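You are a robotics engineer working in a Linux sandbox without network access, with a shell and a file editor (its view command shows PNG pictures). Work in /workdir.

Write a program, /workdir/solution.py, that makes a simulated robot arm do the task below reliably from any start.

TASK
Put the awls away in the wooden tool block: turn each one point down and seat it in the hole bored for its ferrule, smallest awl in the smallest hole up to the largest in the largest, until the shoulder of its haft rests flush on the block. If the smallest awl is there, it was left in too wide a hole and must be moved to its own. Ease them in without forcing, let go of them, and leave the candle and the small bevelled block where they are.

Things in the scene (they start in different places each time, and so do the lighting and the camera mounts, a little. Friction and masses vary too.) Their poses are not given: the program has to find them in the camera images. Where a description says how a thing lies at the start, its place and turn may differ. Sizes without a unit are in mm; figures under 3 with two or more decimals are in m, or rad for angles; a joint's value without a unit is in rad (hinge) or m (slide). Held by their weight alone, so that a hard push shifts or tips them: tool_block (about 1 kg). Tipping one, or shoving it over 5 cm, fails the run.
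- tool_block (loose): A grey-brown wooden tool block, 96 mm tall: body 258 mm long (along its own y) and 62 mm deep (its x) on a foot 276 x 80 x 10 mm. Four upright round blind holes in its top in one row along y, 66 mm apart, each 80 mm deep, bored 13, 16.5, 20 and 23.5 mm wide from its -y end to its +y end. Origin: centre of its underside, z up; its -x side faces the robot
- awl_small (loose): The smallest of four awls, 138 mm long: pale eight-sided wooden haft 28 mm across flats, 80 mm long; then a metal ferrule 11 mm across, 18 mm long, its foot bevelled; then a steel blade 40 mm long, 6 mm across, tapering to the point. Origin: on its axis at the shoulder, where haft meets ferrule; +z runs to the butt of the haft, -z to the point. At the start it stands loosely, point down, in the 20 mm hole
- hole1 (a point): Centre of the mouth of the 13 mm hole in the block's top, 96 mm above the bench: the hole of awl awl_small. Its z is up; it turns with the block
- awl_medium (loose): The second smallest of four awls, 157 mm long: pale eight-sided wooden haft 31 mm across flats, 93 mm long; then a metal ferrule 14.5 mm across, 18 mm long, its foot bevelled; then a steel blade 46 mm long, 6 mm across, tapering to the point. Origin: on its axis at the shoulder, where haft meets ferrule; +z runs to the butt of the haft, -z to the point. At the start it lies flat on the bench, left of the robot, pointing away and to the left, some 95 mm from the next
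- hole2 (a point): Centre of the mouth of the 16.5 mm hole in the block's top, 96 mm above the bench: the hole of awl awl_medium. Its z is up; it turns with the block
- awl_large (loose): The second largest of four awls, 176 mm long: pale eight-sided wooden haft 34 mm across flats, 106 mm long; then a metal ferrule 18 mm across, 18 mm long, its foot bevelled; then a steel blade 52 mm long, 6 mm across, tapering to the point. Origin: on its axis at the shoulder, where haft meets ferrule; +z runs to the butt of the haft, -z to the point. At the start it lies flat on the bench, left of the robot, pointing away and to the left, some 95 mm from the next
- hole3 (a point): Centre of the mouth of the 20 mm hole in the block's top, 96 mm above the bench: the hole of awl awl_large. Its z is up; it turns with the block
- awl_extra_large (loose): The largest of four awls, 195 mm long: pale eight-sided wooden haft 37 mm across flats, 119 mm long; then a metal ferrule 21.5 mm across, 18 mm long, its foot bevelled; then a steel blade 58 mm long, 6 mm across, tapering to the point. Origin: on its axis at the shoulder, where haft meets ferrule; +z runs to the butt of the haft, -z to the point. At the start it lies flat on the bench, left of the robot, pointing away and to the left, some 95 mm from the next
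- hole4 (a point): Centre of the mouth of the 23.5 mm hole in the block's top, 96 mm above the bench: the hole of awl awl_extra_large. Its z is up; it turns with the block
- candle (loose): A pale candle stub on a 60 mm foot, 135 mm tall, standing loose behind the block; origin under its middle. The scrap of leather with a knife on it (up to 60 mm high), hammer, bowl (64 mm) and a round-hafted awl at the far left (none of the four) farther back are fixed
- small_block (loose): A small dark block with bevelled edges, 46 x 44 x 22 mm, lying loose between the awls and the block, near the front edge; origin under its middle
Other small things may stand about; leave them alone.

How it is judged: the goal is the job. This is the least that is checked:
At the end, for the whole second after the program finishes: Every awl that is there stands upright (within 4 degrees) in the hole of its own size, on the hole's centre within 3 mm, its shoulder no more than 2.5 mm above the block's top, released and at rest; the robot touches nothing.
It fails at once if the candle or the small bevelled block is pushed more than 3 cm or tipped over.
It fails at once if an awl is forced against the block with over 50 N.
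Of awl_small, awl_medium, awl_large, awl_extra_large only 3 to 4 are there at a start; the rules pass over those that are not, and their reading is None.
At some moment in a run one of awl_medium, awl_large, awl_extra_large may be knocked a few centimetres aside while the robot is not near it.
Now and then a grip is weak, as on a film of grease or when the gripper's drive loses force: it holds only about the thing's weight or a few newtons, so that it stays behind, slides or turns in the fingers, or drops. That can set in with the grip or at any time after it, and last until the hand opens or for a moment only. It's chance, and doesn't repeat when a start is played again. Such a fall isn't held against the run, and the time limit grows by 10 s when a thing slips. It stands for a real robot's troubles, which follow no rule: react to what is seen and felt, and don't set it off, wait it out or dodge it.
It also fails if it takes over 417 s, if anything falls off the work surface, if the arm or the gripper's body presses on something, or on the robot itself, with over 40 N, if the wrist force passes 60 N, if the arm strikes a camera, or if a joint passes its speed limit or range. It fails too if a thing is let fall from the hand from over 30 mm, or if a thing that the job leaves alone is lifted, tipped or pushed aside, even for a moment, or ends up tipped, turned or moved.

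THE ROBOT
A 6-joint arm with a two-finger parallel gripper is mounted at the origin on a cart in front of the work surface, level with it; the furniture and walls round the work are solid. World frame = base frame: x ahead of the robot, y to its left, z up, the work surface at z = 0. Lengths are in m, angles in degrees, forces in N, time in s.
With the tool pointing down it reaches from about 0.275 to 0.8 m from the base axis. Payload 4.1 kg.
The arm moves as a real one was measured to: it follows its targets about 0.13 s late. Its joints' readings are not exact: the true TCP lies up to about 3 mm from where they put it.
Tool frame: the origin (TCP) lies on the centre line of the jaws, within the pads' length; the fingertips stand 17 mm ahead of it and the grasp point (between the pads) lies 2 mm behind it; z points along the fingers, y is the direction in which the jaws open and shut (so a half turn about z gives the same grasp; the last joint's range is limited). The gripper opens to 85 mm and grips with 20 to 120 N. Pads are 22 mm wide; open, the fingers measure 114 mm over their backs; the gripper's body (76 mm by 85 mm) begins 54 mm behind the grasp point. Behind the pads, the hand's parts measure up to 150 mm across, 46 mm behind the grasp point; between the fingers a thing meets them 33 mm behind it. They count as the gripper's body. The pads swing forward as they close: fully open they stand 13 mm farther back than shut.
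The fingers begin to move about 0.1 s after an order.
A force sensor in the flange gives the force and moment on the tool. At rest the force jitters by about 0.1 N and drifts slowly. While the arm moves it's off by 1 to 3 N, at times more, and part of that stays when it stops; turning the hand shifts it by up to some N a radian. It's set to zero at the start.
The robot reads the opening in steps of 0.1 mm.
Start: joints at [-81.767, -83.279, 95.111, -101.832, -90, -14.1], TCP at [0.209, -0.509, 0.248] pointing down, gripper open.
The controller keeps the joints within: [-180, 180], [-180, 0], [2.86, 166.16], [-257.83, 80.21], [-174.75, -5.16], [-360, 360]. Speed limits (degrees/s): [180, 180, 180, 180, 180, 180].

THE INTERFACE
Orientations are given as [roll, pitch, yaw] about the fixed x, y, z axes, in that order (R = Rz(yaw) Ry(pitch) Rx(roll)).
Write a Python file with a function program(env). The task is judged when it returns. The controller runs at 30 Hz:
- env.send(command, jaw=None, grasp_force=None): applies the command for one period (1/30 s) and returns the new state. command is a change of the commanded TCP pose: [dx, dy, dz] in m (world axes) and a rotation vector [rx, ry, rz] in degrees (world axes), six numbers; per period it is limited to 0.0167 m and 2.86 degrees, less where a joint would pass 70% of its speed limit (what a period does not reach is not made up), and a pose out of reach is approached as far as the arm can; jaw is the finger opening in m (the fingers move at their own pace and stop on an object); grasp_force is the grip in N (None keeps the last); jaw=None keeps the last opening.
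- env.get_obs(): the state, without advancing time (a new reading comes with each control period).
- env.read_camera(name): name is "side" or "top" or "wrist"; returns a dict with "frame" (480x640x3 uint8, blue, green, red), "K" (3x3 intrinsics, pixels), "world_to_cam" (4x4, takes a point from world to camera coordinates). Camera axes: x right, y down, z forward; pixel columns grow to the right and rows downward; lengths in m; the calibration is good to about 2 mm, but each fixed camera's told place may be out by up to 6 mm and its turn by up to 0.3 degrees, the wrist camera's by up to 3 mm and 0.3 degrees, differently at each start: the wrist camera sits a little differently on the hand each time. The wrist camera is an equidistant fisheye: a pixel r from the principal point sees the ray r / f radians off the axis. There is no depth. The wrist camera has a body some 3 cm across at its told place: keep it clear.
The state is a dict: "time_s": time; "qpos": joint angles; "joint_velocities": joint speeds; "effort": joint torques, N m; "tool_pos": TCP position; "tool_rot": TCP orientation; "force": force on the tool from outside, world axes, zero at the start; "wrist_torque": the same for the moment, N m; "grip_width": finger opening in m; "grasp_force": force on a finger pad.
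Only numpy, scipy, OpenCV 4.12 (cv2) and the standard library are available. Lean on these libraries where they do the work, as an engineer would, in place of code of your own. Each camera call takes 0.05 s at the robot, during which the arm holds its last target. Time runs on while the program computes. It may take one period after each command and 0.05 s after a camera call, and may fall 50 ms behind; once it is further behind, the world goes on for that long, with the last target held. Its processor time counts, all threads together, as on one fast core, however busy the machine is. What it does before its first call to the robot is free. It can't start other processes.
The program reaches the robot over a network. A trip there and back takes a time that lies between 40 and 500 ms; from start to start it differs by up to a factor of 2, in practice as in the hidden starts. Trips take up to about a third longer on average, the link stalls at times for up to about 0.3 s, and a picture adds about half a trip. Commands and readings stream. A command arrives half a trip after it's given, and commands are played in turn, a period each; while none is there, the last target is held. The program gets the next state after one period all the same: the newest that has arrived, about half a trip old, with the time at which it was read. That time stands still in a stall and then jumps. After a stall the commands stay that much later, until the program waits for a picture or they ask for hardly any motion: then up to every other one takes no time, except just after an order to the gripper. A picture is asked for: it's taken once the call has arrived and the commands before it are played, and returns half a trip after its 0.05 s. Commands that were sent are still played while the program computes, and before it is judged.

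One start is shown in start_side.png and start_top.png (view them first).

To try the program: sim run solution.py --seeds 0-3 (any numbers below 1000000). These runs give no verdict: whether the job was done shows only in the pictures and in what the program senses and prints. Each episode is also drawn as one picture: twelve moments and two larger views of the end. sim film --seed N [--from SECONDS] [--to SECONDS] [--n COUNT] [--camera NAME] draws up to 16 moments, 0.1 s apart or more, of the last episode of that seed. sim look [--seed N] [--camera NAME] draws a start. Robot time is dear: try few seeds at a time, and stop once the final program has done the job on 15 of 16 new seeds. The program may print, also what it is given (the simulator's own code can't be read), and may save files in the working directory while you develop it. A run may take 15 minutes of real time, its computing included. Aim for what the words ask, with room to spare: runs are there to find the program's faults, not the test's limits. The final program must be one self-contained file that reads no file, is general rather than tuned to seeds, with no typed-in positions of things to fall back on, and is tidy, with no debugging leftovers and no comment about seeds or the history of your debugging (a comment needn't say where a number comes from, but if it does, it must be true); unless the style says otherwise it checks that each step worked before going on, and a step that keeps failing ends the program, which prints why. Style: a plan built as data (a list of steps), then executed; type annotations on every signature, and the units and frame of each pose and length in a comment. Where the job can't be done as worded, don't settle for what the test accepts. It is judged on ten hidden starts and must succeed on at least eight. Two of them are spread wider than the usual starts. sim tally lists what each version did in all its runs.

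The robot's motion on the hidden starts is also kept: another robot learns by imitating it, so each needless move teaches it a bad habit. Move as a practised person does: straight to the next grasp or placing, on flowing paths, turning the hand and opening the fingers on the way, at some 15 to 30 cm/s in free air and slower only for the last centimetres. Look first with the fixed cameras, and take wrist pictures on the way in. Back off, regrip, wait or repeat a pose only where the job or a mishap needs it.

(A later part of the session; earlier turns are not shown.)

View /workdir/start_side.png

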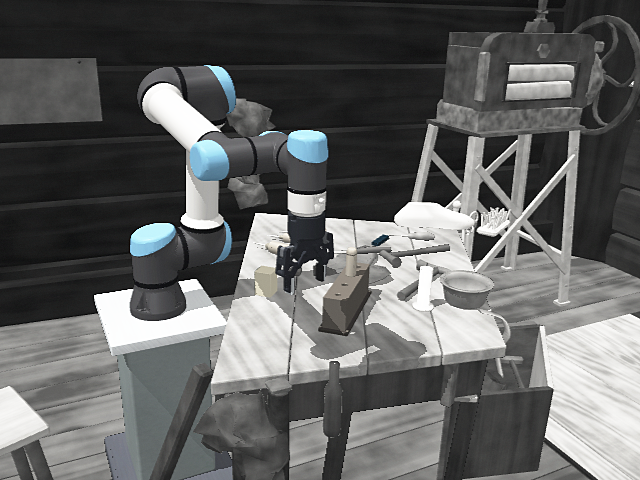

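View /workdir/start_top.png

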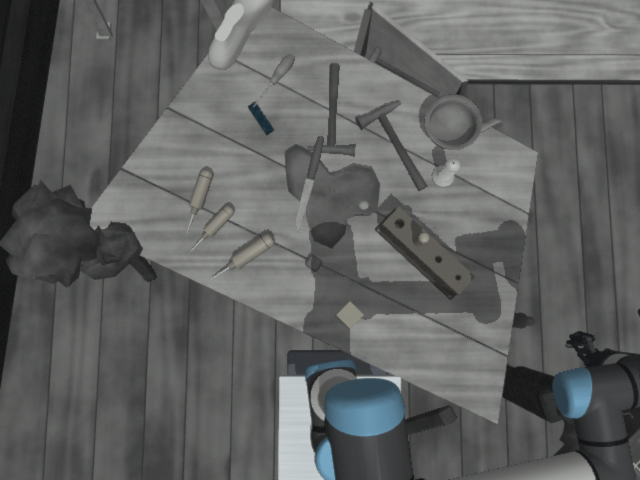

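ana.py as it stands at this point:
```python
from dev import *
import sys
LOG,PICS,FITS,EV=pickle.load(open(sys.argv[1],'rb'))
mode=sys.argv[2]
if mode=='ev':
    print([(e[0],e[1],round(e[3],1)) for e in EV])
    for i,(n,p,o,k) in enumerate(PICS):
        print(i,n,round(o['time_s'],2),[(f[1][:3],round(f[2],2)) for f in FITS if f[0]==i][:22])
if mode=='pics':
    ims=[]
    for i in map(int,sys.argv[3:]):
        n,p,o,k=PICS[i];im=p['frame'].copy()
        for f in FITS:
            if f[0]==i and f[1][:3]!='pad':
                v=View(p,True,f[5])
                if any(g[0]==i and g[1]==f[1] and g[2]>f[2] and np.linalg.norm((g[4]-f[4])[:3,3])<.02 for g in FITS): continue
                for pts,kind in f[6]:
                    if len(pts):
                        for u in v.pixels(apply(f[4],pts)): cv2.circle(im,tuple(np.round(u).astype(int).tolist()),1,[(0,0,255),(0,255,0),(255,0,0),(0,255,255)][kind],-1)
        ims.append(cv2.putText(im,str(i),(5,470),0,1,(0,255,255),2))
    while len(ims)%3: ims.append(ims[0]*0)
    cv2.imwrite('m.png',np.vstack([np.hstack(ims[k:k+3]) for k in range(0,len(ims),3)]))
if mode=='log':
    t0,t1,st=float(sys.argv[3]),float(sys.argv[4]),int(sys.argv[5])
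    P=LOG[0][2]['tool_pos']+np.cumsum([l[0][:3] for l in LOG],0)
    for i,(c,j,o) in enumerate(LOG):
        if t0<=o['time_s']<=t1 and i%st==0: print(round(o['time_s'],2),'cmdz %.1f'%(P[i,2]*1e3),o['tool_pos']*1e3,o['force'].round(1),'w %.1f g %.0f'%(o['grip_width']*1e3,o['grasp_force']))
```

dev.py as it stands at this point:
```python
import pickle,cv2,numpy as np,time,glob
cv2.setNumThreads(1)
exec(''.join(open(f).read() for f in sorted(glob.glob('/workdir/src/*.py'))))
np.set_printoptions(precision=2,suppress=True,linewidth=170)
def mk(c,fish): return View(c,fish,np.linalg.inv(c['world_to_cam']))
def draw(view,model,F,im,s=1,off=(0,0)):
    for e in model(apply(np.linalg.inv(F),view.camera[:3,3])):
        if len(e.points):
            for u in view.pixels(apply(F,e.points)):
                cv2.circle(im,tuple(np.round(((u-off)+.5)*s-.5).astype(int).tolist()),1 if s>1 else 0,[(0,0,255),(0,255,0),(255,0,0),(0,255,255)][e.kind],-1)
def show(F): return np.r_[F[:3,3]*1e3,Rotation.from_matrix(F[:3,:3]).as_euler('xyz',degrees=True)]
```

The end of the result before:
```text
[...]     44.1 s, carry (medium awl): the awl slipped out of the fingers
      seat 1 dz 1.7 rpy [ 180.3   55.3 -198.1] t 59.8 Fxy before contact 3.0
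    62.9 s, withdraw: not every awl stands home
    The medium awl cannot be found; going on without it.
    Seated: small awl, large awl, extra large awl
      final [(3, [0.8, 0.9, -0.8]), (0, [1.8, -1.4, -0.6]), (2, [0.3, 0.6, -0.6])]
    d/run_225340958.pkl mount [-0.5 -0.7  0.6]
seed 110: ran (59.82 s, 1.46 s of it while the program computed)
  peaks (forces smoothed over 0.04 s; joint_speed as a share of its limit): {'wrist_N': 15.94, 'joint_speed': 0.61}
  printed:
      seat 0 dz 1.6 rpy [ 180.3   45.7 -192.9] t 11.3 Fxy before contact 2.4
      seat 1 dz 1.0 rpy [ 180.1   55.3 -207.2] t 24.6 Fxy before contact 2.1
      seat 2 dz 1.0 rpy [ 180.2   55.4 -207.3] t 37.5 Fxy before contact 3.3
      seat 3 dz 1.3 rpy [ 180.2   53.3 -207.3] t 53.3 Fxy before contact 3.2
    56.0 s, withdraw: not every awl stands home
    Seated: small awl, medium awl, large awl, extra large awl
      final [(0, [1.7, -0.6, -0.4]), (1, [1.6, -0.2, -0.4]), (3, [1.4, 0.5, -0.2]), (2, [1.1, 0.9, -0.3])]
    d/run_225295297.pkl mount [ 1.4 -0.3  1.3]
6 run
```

```bash
cd /workdir; for r in 225174538 225203929 225340958 225295297; do python3 ana.py d/run_$r.pkl ev; done; python3 ana.py d/run_225203929.pkl log 17.4 22 3;python3 ana.py d/run_225340958.pkl log 42.4 45 3
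python3 - <<'E'
import subprocess,cv2,numpy as np,pickle
ims=[]
for r,k in [('225174538',None),('225340958',None),('225295297',None)]:
    P=pickle.load(open(f'd/run_{r}.pkl','rb'))[1];w=[i for i,p in enumerate(P) if p[0]=='wrist']
    subprocess.run(['python3','ana.py',f'd/run_{r}.pkl','pics',*map(str,w[-3:])]);ims.append(cv2.imread('m.png'))
subprocess.run(['python3','ana.py',f'd/run_225203929.pkl','pics','2','5','6']);ims.append(cv2.imread('m.png'))
cv2.imwrite('m.png',np.vstack(ims))
E
```

View /workdir/m.png

```text
[('approach', 0, 0.7), ('grip', 0, 4.1), ('carry', 0, 5.6), ('seat', 0, 7.3), ('release', 0, 11.2), ('approach', 1, 11.8), ('grip', 1, 15.2), ('carry', 1, 16.7), ('seat', 1, 20.2), ('release', 1, 24.6), ('approach', 2, 25.0), ('grip', 2, 28.2), ('carry', 2, 29.7), ('seat', 2, 32.9), ('release', 2, 36.9)]
0 wrist 0.29 []
1 top 0.73 []
2 wrist 4.08 [('pad', 0.85), ('blo', 0.95), ('awl', 0.94), ('awl', 0.95), ('awl', 0.95)]
3 wrist 7.33 [('awl', 0.99), ('blo', 0.97)]
4 top 11.76 []
5 wrist 15.21 [('awl', 0.88)]
6 wrist 20.16 [('awl', 0.73), ('awl', 0.75), ('awl', 0.34), ('awl', 0.52), ('awl', 0.29), ('awl', 0.38), ('awl', 0.66), ('awl', 0.24), ('awl', 0.51), ('awl', 0.2), ('awl', 0.21), ('awl', 0.67), ('awl', 0.4), ('awl', 0.49), ('awl', 0.23), ('awl', 0.41), ('awl', 0.3), ('awl', 0.38), ('awl', 0.24), ('awl', 0.35), ('awl', 0.25), ('awl', 0.27)]
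7 top 25.04 []
8 wrist 28.19 [('awl', 0.94)]
9 wrist 32.86 [('awl', 0.99), ('blo', 0.92)]
10 wrist 38.92 [('blo', 0.93), ('awl', 0.66), ('awl', 0.72), ('awl', 0.72), ('awl', 0.57), ('awl', 0.56), ('awl', 0.59), ('awl', 0.97), ('awl', 0.97), ('awl', 0.94), ('awl', 0.95), ('awl', 0.97), ('awl', 0.78)]
11 top 39.66 []
12 top 40.19 []
13 wrist 40.78 [('blo', 0.81), ('awl', 0.83), ('awl', 0.99), ('awl', 0.98)]
14 wrist 41.37 [('blo', 0.94), ('awl', 0.75), ('awl', 0.92), ('awl', 0.92), ('awl', 0.96), ('awl', 0.99), ('awl', 0.89), ('awl', 0.98), ('awl', 0.95), ('awl', 0.95)]
15 top 41.96 []
[('approach', 0, 1.0), ('grip', 0, 3.8), ('carry', 0, 5.6), ('seat', 0, 7.5), ('release', 0, 11.9), ('approach', 1, 12.6), ('grip', 1, 16.4), ('carry', 1, 18.1), ('approach', 1, 19.9), ('grip', 1, 21.1), ('carry', 1, 27.3), ('seat', 1, 30.8), ('release', 1, 35.0), ('approach', 3, 35.6), ('grip', 3, 39.0), ('carry', 3, 45.0), ('seat', 3, 48.0), ('release', 3, 52.2)]
0 wrist 0.42 []
1 top 1.03 []
2 wrist 3.79 [('pad', 0.69), ('blo', 0.95), ('awl', 0.96), ('awl', 0.88), ('awl', 0.96)]
3 wrist 7.5 [('awl', 0.98), ('blo', 0.96)]
4 top 12.57 []
5 wrist 16.4 [('awl', 0.94), ('awl', 1.0)]
6 wrist 21.12 [('awl', 0.9), ('awl', 0.99)]
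7 wrist 30.77 [('awl', 0.97), ('blo', 0.82)]
8 top 35.59 []
9 wrist 38.99 [('awl', 0.98)]
10 wrist 48.03 [('awl', 0.97), ('blo', 0.86)]
11 wrist 54.88 [('blo', 0.89), ('awl', 0.98), ('awl', 0.86), ('awl', 0.97), ('awl', 1.0), ('awl', 1.0), ('awl', 1.0), ('awl', 0.8), ('awl', 0.98), ('awl', 0.98)]
12 top 55.56 []
[('approach', 0, 0.8), ('grip', 0, 4.2), ('carry', 0, 6.0), ('seat', 0, 7.7), ('release', 0, 11.9), ('approach', 2, 12.5), ('grip', 2, 15.6), ('carry', 2, 17.2), ('seat', 2, 20.1), ('release', 2, 24.5), ('approach', 3, 25.1), ('grip', 3, 28.5), ('carry', 3, 30.1), ('seat', 3, 33.3), ('release', 3, 37.7), ('approach', 1, 38.3), ('grip', 1, 41.6), ('carry', 1, 43.2), ('approach', 1, 44.8), ('grip', 1, 46.0), ('carry', 1, 51.6), ('seat', 1, 55.5), ('release', 1, 59.8)]
0 wrist 0.38 []
1 top 0.81 []
2 wrist 4.16 [('pad', 0.89), ('blo', 0.87), ('awl', 0.98), ('awl', 0.98), ('awl', 0.98)]
3 wrist 7.72 [('awl', 0.99), ('blo', 0.96)]
4 top 12.51 []
5 wrist 15.62 [('awl', 0.97)]
6 wrist 20.12 [('awl', 0.98), ('blo', 0.9)]
7 top 25.1 []
8 wrist 28.48 [('awl', 0.81), ('awl', 0.97)]
9 wrist 33.27 [('awl', 0.95), ('blo', 0.88)]
10 top 38.31 []
11 wrist 41.58 [('awl', 0.97)]
12 wrist 45.98 [('awl', 0.93)]
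13 wrist 55.45 [('awl', 0.88), ('blo', 0.78)]
14 wrist 62.19 [('blo', 0.85), ('awl', 0.99), ('awl', 0.99), ('awl', 0.86), ('awl', 0.96), ('awl', 0.96), ('awl', 0.96), ('awl', 0.96), ('awl', 0.73), ('awl', 0.97), ('awl', 0.71), ('awl', 0.62), ('awl', 0.62), ('awl', 0.28), ('awl', 0.33), ('awl', 0.31)]
15 top 62.87 []
16 top 63.38 []
17 wrist 63.94 [('blo', 0.71), ('awl', 0.52), ('awl', 0.5), ('awl', 0.51), ('awl', 0.33), ('awl', 0.38), ('awl', 0.41)]
18 top 64.56 []
19 top 67.34 []
20 wrist 70.23 [('blo', 0.72), ('awl', 0.98), ('awl', 0.99), ('awl', 0.88), ('awl', 0.97), ('awl', 0.99), ('awl', 0.98), ('awl', 0.97), ('awl', 0.74), ('awl', 0.98)]
21 top 70.91 []
[('approach', 0, 0.9), ('grip', 0, 4.0), ('carry', 0, 5.7), ('seat', 0, 7.4), ('release', 0, 11.3), ('approach', 1, 11.9), ('grip', 1, 15.5), ('carry', 1, 17.2), ('seat', 1, 20.7), ('release', 1, 24.6), ('approach', 2, 25.1), ('grip', 2, 28.7), ('carry', 2, 30.2), ('seat', 2, 33.5), ('release', 2, 37.5), ('approach', 3, 38.0), ('grip', 3, 41.3), ('carry', 3, 46.4), ('seat', 3, 49.5), ('release', 3, 53.3)]
0 wrist 0.32 []
1 top 0.91 []
2 wrist 3.98 [('pad', 0.86), ('blo', 0.87), ('awl', 0.99), ('awl', 0.98), ('awl', 0.99)]
3 wrist 7.4 [('awl', 1.0), ('blo', 0.89)]
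4 top 11.87 []
5 wrist 15.51 [('awl', 0.61), ('awl', 0.92), ('awl', 0.99), ('awl', 0.42), ('awl', 0.47), ('awl', 0.36), ('awl', 0.6), ('awl', 0.88), ('awl', 0.45)]
6 wrist 20.66 [('awl', 0.82), ('blo', 0.88)]
7 top 25.07 []
8 wrist 28.66 [('awl', 0.99)]
9 wrist 33.48 [('awl', 0.99), ('blo', 0.82)]
10 top 38.03 []
11 wrist 41.26 [('awl', 0.97)]
12 wrist 49.46 [('awl', 1.0), ('blo', 0.8)]
13 wrist 55.36 [('blo', 0.85), ('awl', 0.91), ('awl', 1.0), ('awl', 1.0), ('awl', 0.61), ('awl', 0.74), ('awl', 0.74), ('awl', 0.44), ('awl', 0.45), ('awl', 0.42), ('awl', 0.73), ('awl', 1.0), ('awl', 1.0), ('awl', 0.79), ('awl', 1.0), ('awl', 1.0)]
14 top 55.96 []
15 top 56.47 []
16 wrist 57.11 [('blo', 0.76), ('awl', 0.79), ('awl', 0.98), ('awl', 0.98)]
17 wrist 57.63 [('blo', 0.87), ('awl', 0.89), ('awl', 0.99), ('awl', 0.99), ('awl', 0.69), ('awl', 0.81), ('awl', 0.81), ('awl', 0.83), ('awl', 0.98), ('awl', 0.99), ('awl', 0.77), ('awl', 1.0), ('awl', 1.0)]
18 top 58.33 []
17.47 cmdz 24.9 [652.74 287.42  34.09] [5.6 6.4 0.7] w 47.1 g 0
17.57 cmdz 24.9 [650.64 290.9   28.3 ] [4.4 6.8 1. ] w 47.1 g 0
17.6 cmdz 24.9 [650.34 291.43  27.44] [4.3 6.6 0.6] w 47.1 g 0
17.78 cmdz 24.9 [649.46 292.96  24.91] [4.8 7.1 0.8] w 47.1 g 0
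17.84 cmdz 24.9 [649.44 293.02  24.81] [5.4 7.  0.5] w 40.0 g 0
17.98 cmdz 24.9 [649.53 293.07  24.91] [5.5 6.2 2.3] w 30.2 g 31
18.08 cmdz 24.9 [649.53 293.07  24.92] [5.8 6.3 2.2] w 30.2 g 31
18.18 cmdz 25.6 [649.52 293.07  24.9 ] [5.8 6.9 1. ] w 30.5 g 24
18.23 cmdz 30.3 [649.48 293.06  24.82] [5.7 6.6 0.7] w 30.9 g 4
18.38 cmdz 42.4 [649.47 293.06  24.79] [6.1 6.5 0.9] w 30.9 g 2
18.48 cmdz 63.9 [649.47 293.07  24.8 ] [6.2 6.9 0.6] w 30.9 g 2
18.58 cmdz 91.5 [649.43 293.05  24.9 ] [6.  7.  0.1] w 30.9 g 2
18.69 cmdz 118.4 [649.34 293.03  26.87] [ 5.9  6.9 -0.7] w 30.9 g 2
18.78 cmdz 137.6 [649.29 293.03  32.76] [ 6.1  6.6 -0.6] w 30.9 g 1
18.89 cmdz 150.8 [649.24 293.01  47.1 ] [ 6.   7.5 -0.6] w 24.4 g 0
18.99 cmdz 159.8 [649.57 293.06  67.01] [4.8 6.7 0.9] w 8.3 g 0
19.08 cmdz 163.9 [649.49 292.92  87.97] [5.  7.1 1.3] w 0.0 g 0
19.18 cmdz 164.3 [646.68 288.54 113.  ] [5.6 8.1 0.6] w 0.0 g 0
19.27 cmdz 164.3 [639.16 277.89 130.32] [6.8 8.  1.3] w 0.0 g 0
19.39 cmdz 164.3 [622.96 255.48 148.96] [6.5 8.  3.7] w 0.0 g 0
19.49 cmdz 164.3 [611.12 239.24 158.45] [4.7 9.2 0.9] w 0.0 g 0
19.58 cmdz 164.3 [604.71 230.48 162.88] [4.  7.8 0.5] w 0.0 g 0
19.69 cmdz 164.3 [602.43 227.18 164.27] [4.2 8.6 1.5] w 9.6 g 0
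19.77 cmdz 164.3 [601.99 226.58 164.24] [5.1 7.5 0.5] w 22.1 g 0
19.88 cmdz 164.3 [601.87 226.37 164.19] [4.8 8.  0.6] w 38.2 g 0
19.99 cmdz 162.8 [601.85 226.33 164.16] [4.5 8.3 0.4] w 45.0 g 0
20.08 cmdz 153.8 [601.85 226.33 164.16] [4.6 8.  0.1] w 45.0 g 0
20.19 cmdz 137.4 [601.84 226.33 164.15] [4.9 7.6 0.4] w 45.0 g 0
20.27 cmdz 119.6 [601.85 226.33 164.16] [4.3 7.9 0.4] w 45.0 g 0
20.39 cmdz 105.0 [602.34 226.54 163.79] [3.9 6.3 0.9] w 45.0 g 0
20.49 cmdz 99.1 [607.08 228.19 160.01] [1.1 8.9 2.6] w 45.0 g 0
21.15 cmdz 98.5 [675.7  248.59  98.4 ] [4.5 6.5 1.2] w 47.1 g 0
21.27 cmdz 94.7 [675.83 248.67  98.46] [4.7 5.9 0.8] w 47.1 g 0
21.38 cmdz 83.3 [675.84 248.68  98.48] [4.7 6.4 0.9] w 47.1 g 0
21.46 cmdz 71.3 [675.84 248.69  98.48] [4.8 6.2 0.9] w 47.1 g 0
21.56 cmdz 62.9 [675.84 248.69  98.47] [4.9 6.3 1.1] w 47.1 g 0
21.67 cmdz 57.5 [675.37 249.43  97.22] [4.7 6.8 2.3] w 47.1 g 0
21.75 cmdz 54.7 [673.5  252.2   92.38] [5.8 5.7 1.5] w 47.1 g 0
21.86 cmdz 54.1 [668.65 258.9   80.69] [4.1 6.1 1.6] w 47.1 g 0
21.92 cmdz 54.1 [665.99 262.67  74.17] [4.  6.5 1. ] w 47.1 g 0
42.42 cmdz 24.8 [565.72 334.55  52.16] [ 1.5 -3.6 -0.9] w 47.1 g 0
42.48 cmdz 24.7 [561.92 337.9   45.  ] [ 1.2 -3.8 -1.5] w 47.1 g 0
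42.62 cmdz 24.7 [555.85 343.34  33.44] [ 1.  -5.6 -0.2] w 47.1 g 0
42.71 cmdz 24.7 [553.3  345.62  28.59] [ 1.5 -5.3 -1.1] w 47.1 g 0
42.83 cmdz 24.7 [551.76 347.04  25.61] [ 1.4 -4.4 -0.5] w 47.1 g 0
42.9 cmdz 24.7 [551.44 347.33  24.97] [ 1.1 -4.5 -0.8] w 47.1 g 0
43.02 cmdz 24.7 [551.36 347.44  24.75] [ 1.3 -4.9 -0.6] w 33.7 g 0
43.12 cmdz 24.7 [551.44 347.48  24.86] [ 0.8 -4.4  0.9] w 30.2 g 32
43.21 cmdz 24.9 [551.44 347.48  24.86] [ 0.5 -4.9  1.1] w 30.2 g 32
43.33 cmdz 27.8 [551.4  347.46  24.78] [ 0.7 -4.3 -0.3] w 30.8 g 9
43.42 cmdz 37.3 [551.4  347.47  24.78] [ 1.3 -4.5  0. ] w 30.8 g 8
43.5 cmdz 55.6 [551.4  347.46  24.78] [ 1.1 -4.5 -0.5] w 30.8 g 8
43.6 cmdz 82.5 [551.35 347.45  24.84] [ 0.8 -4.7 -1.1] w 30.8 g 8
43.73 cmdz 110.2 [551.22 347.41  27.18] [ 2.1 -4.7 -2.7] w 30.8 g 8
43.8 cmdz 131.1 [551.18 347.39  31.8 ] [ 1.8 -4.4 -3. ] w 30.8 g 6
43.92 cmdz 144.4 [551.17 347.39  48.82] [ 2.8 -4.1 -3. ] w 22.1 g 0
44.02 cmdz 151.8 [551.4  347.45  68.89] [ 2.6 -5.1 -0.9] w 7.3 g 0
44.11 cmdz 154.5 [551.48 347.06  92.33] [ 2.6 -1.8 -0.2] w 0.0 g 0
44.21 cmdz 154.5 [548.57 339.38 116.74] [ 1.9 -2.6 -1.1] w 0.0 g 0
44.31 cmdz 154.5 [541.44 321.66 134.71] [ 2.  -4.4  0.4] w 0.0 g 0
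44.42 cmdz 154.5 [532.59 300.15 147.68] [ 1.7 -3.9 -0.8] w 0.0 g 0
44.51 cmdz 154.5 [528.43 290.14 152.35] [ 0.3 -4.9 -0.5] w 0.0 g 0
44.62 cmdz 154.5 [526.36 285.13 154.42] [ 1.4 -5.  -0.9] w 5.9 g 0
44.73 cmdz 154.5 [525.93 284.09 154.59] [ 2.  -4.4 -1.2] w 22.1 g 0
44.82 cmdz 154.5 [525.85 283.91 154.56] [ 2.  -4.4 -0.8] w 35.8 g 0
44.92 cmdz 153.1 [525.83 283.87 154.55] [ 1.8 -4.3 -0.7] w 45.0 g 0
```

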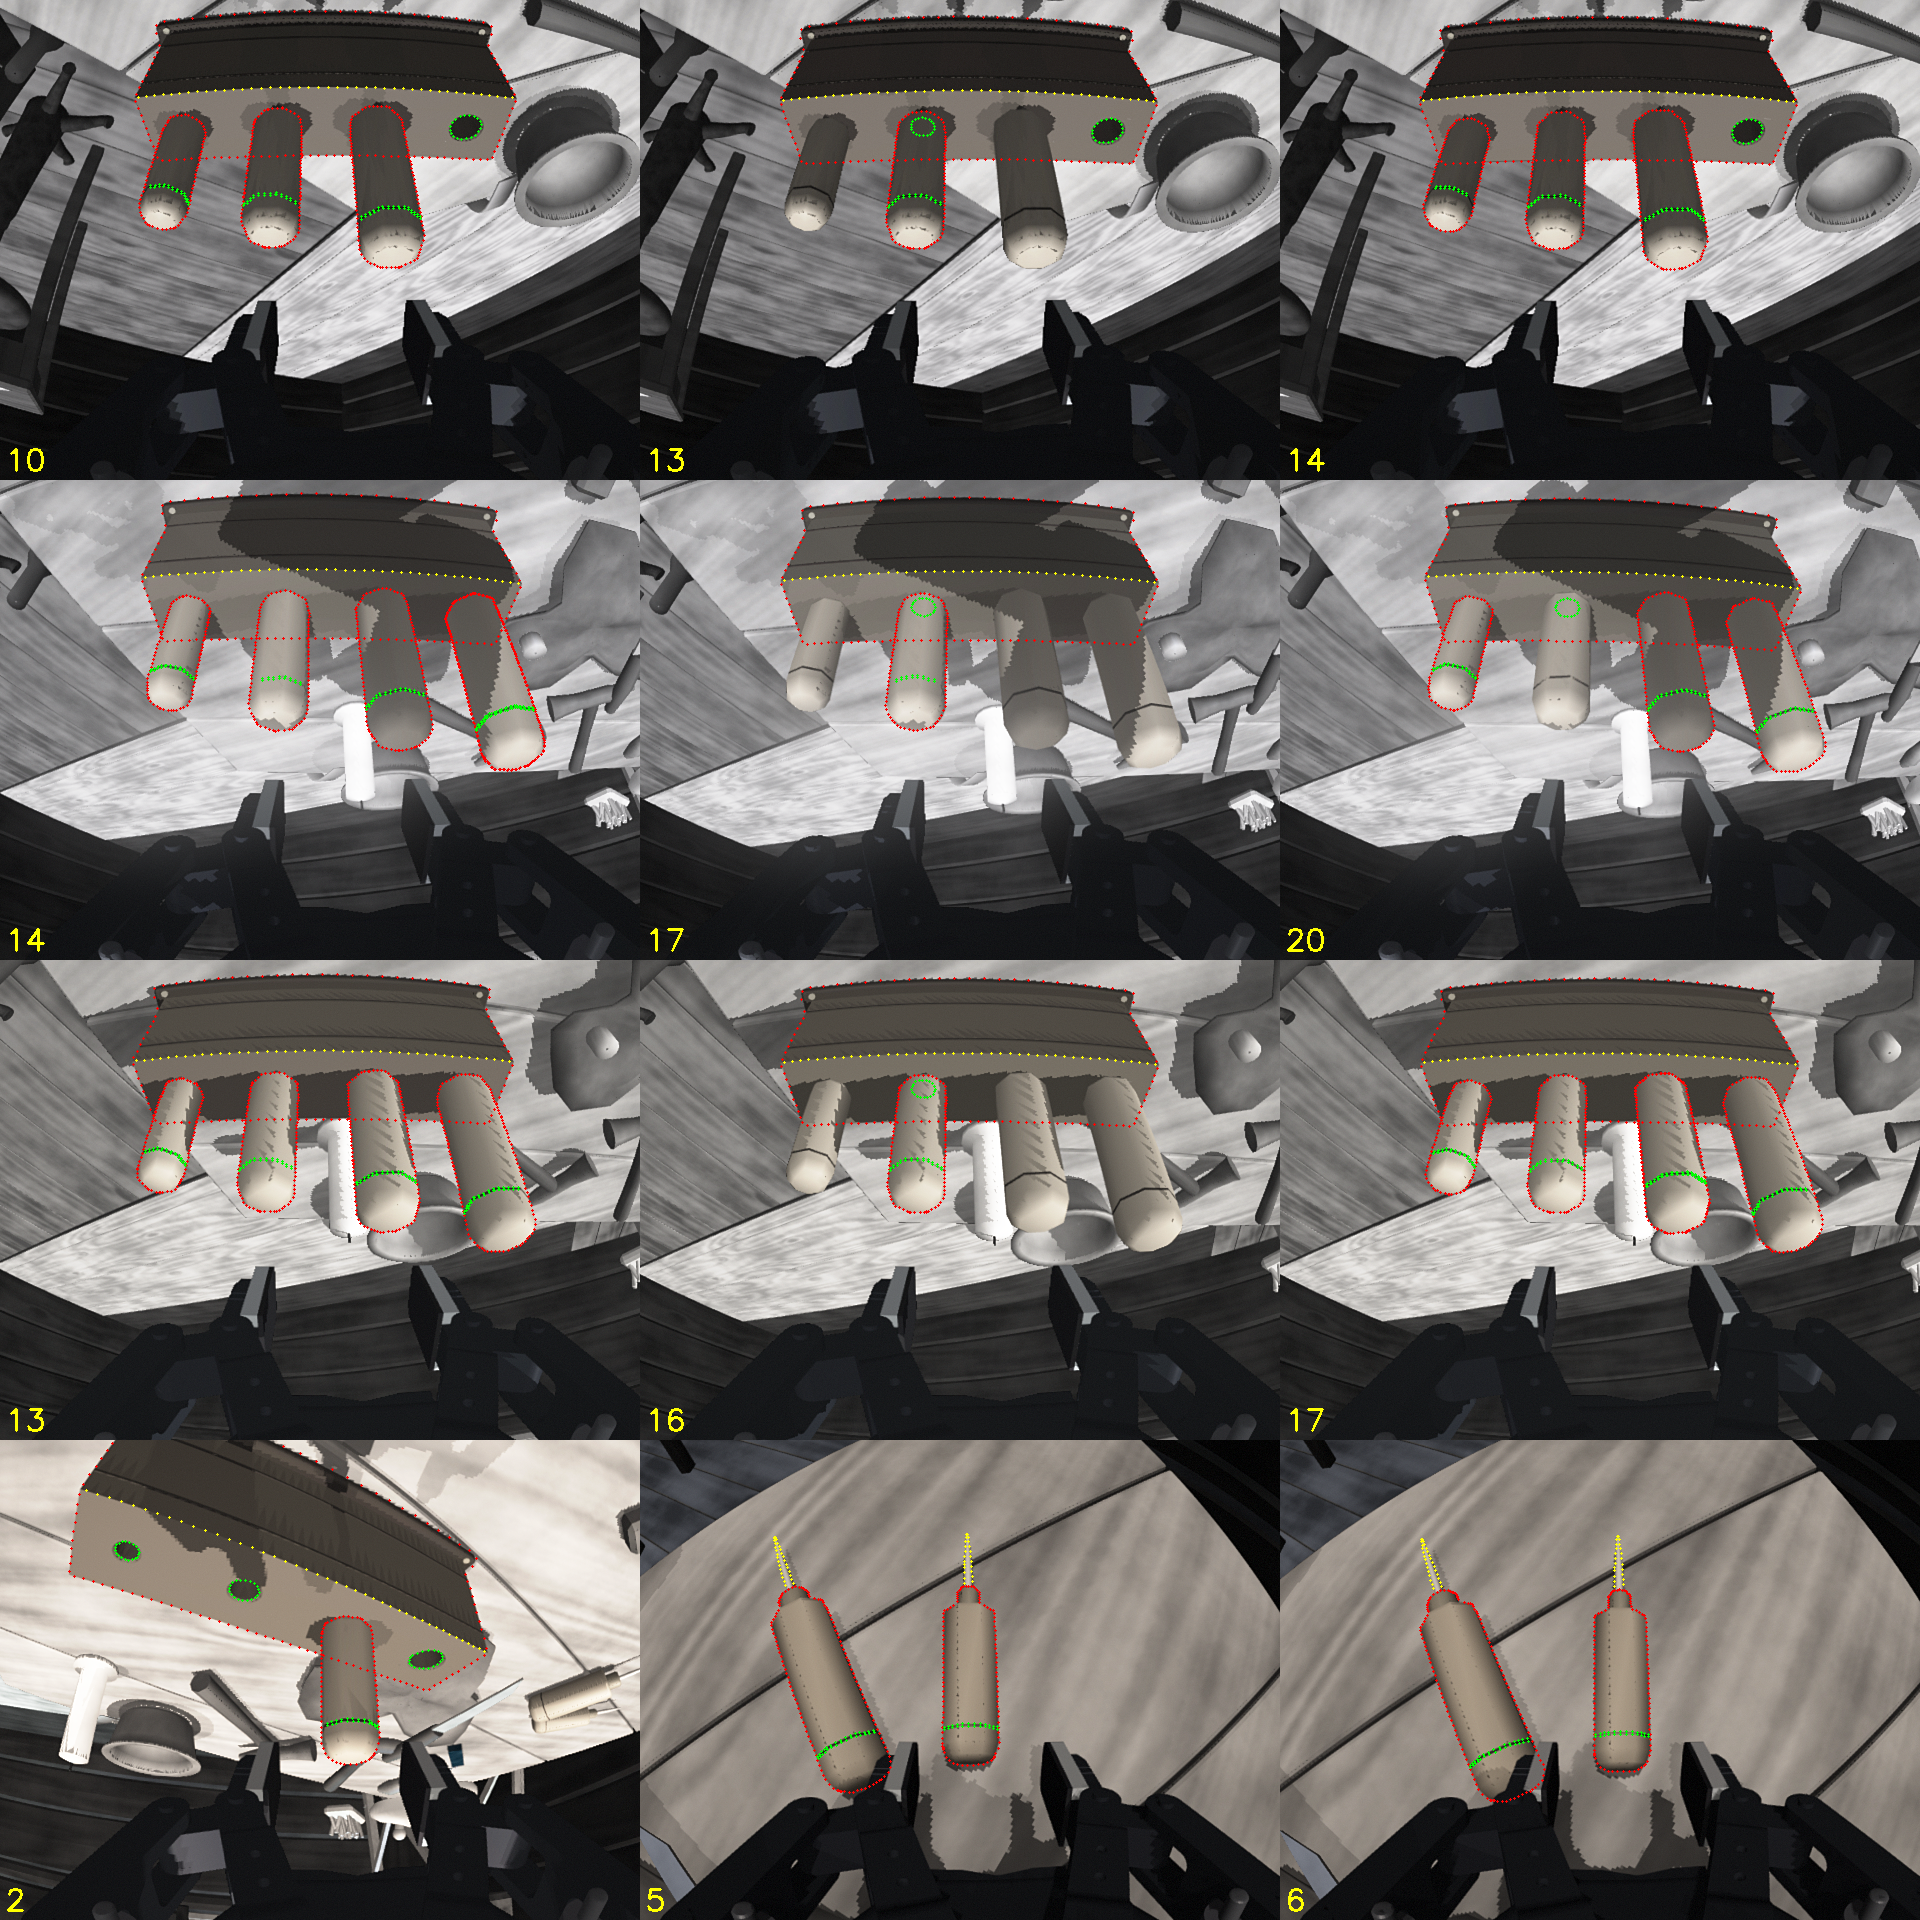

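```bash
cd /workdir; cat > t10.py <<'E'
from dev import *
ims=[]
for fn in sorted(glob.glob('d/run_*'))[2:]:
  LOG,PICS,FITS,EV=pickle.load(open(fn,'rb'))
  f=[f for f in FITS if f[0]==2 and f[1][:3]=='blo'][-1];v=View(PICS[2][1],True,f[5]);r=[]
  for h in range(4):
    for rise,spread in ((0, (0.003, 0.003, 0.0007, 1, 1, 20)), (0.017, (0.004, 0.004, 0.005, 8, 8, 20))):
      r.append(max(fit(v,awl_model(AWLS[0],True),hole_frame(f[4],h)@frame((0,0,rise),(0,0,s)),spread,(14,6,3,2)).support for s in (-15,0,15)))
  f=[f for f in FITS if f[1][:3]=='pad'][0];v=View(PICS[2][1],True,f[5]);m=pads_model(PICS[2][2]['grip_width']);S=(.002,.002,.002,.01,.01,.01)
  g=fit(v,m,np.eye(4),(.002,.002,1e-4,.01,.01,.01),(10,5))
  G=[fit(v,m,g.frame@frame((-.18*z,0,z)),S,(2,2,2)) for z in (-.003,-.0015,0,.0015,.003)]
  print(np.array(r),show(f[4])[:3],round(f[2],2),'|',*['%.1f:%.2f'%(x.frame[2,3]*1e3,x.support) for x in G])
LOG,PICS,FITS,EV=pickle.load(open('d/run_225174538.pkl','rb'))
L2=pickle.load(open('d/run_225340958.pkl','rb'))[1]
cv2.imwrite('m.png',cv2.resize(np.hstack([PICS[6][1]['frame'][30:450,240:440],PICS[5][1]['frame'][30:450,240:440],L2[13][1]['frame'][30:450,240:440]]),None,fx=2.5,fy=2.5))
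E
python3 t10.py
```

View /workdir/m.png

```text
[0.31 0.55 0.3  0.3  1.   0.46 0.35 0.37] [-0.88 -1.68 -0.6 ] 0.93 | -0.7:0.93 -0.7:0.93 -0.6:0.93 -0.5:0.93 -0.5:0.93
[0.41 0.42 0.26 0.24 0.96 0.5  0.38 0.43] [0.92 0.35 2.29] 0.84 | -1.8:0.76 2.2:0.84 2.3:0.84 2.3:0.84 2.4:0.84
[0.41 0.23 0.21 0.25 0.95 0.58 0.44 0.48] [ 0.48  0.45 -1.22] 0.86 | -1.3:0.86 -1.3:0.86 -1.2:0.86 -1.2:0.86 -1.1:0.86
[0.4  0.48 0.36 0.23 0.96 0.61 0.29 0.39] [-2.    0.7   0.52] 0.88 | 0.4:0.88 0.5:0.88 0.5:0.88 0.6:0.89 0.7:0.89
[0.29 0.25 0.29 0.21 0.99 0.57 0.36 0.52] [-0.03 -0.93 -0.2 ] 0.85 | -0.3:0.85 -0.3:0.85 -0.2:0.85 -0.2:0.85 -0.1:0.85
[0.46 0.45 0.33 0.34 0.95 0.51 0.31 0.46] [ 0.27 -0.55 -0.93] 0.85 | -1.0:0.85 -1.0:0.85 -0.9:0.85 -0.9:0.85 -0.9:0.85
[0.47 0.47 0.39 0.52 0.98 0.38 0.25 0.32] [-1.04 -1.51 -0.07] 0.85 | -0.2:0.85 -0.2:0.85 -0.1:0.85 -0.0:0.85 0.0:0.85
[0.3  0.15 0.27 0.35 0.96 0.47 0.44 0.38] [-0.42 -0.77  4.66] 0.69 | -0.3:0.81 -0.2:0.82 1.4:0.81 2.0:0.78 3.0:0.72
[0.28 0.44 0.3  0.4  0.99 0.68 0.47 0.49] [-1.38  0.31 -1.35] 0.86 | -1.4:0.86 -1.4:0.86 -1.3:0.86 -1.3:0.86 -1.2:0.88
[0.34 0.26 0.11 0.23 0.98 0.48 0.36 0.5 ] [ 0.5   0.68 -0.65] 0.89 | -0.7:0.89 -0.7:0.89 -0.6:0.89 -0.6:0.89 -0.6:0.89
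```

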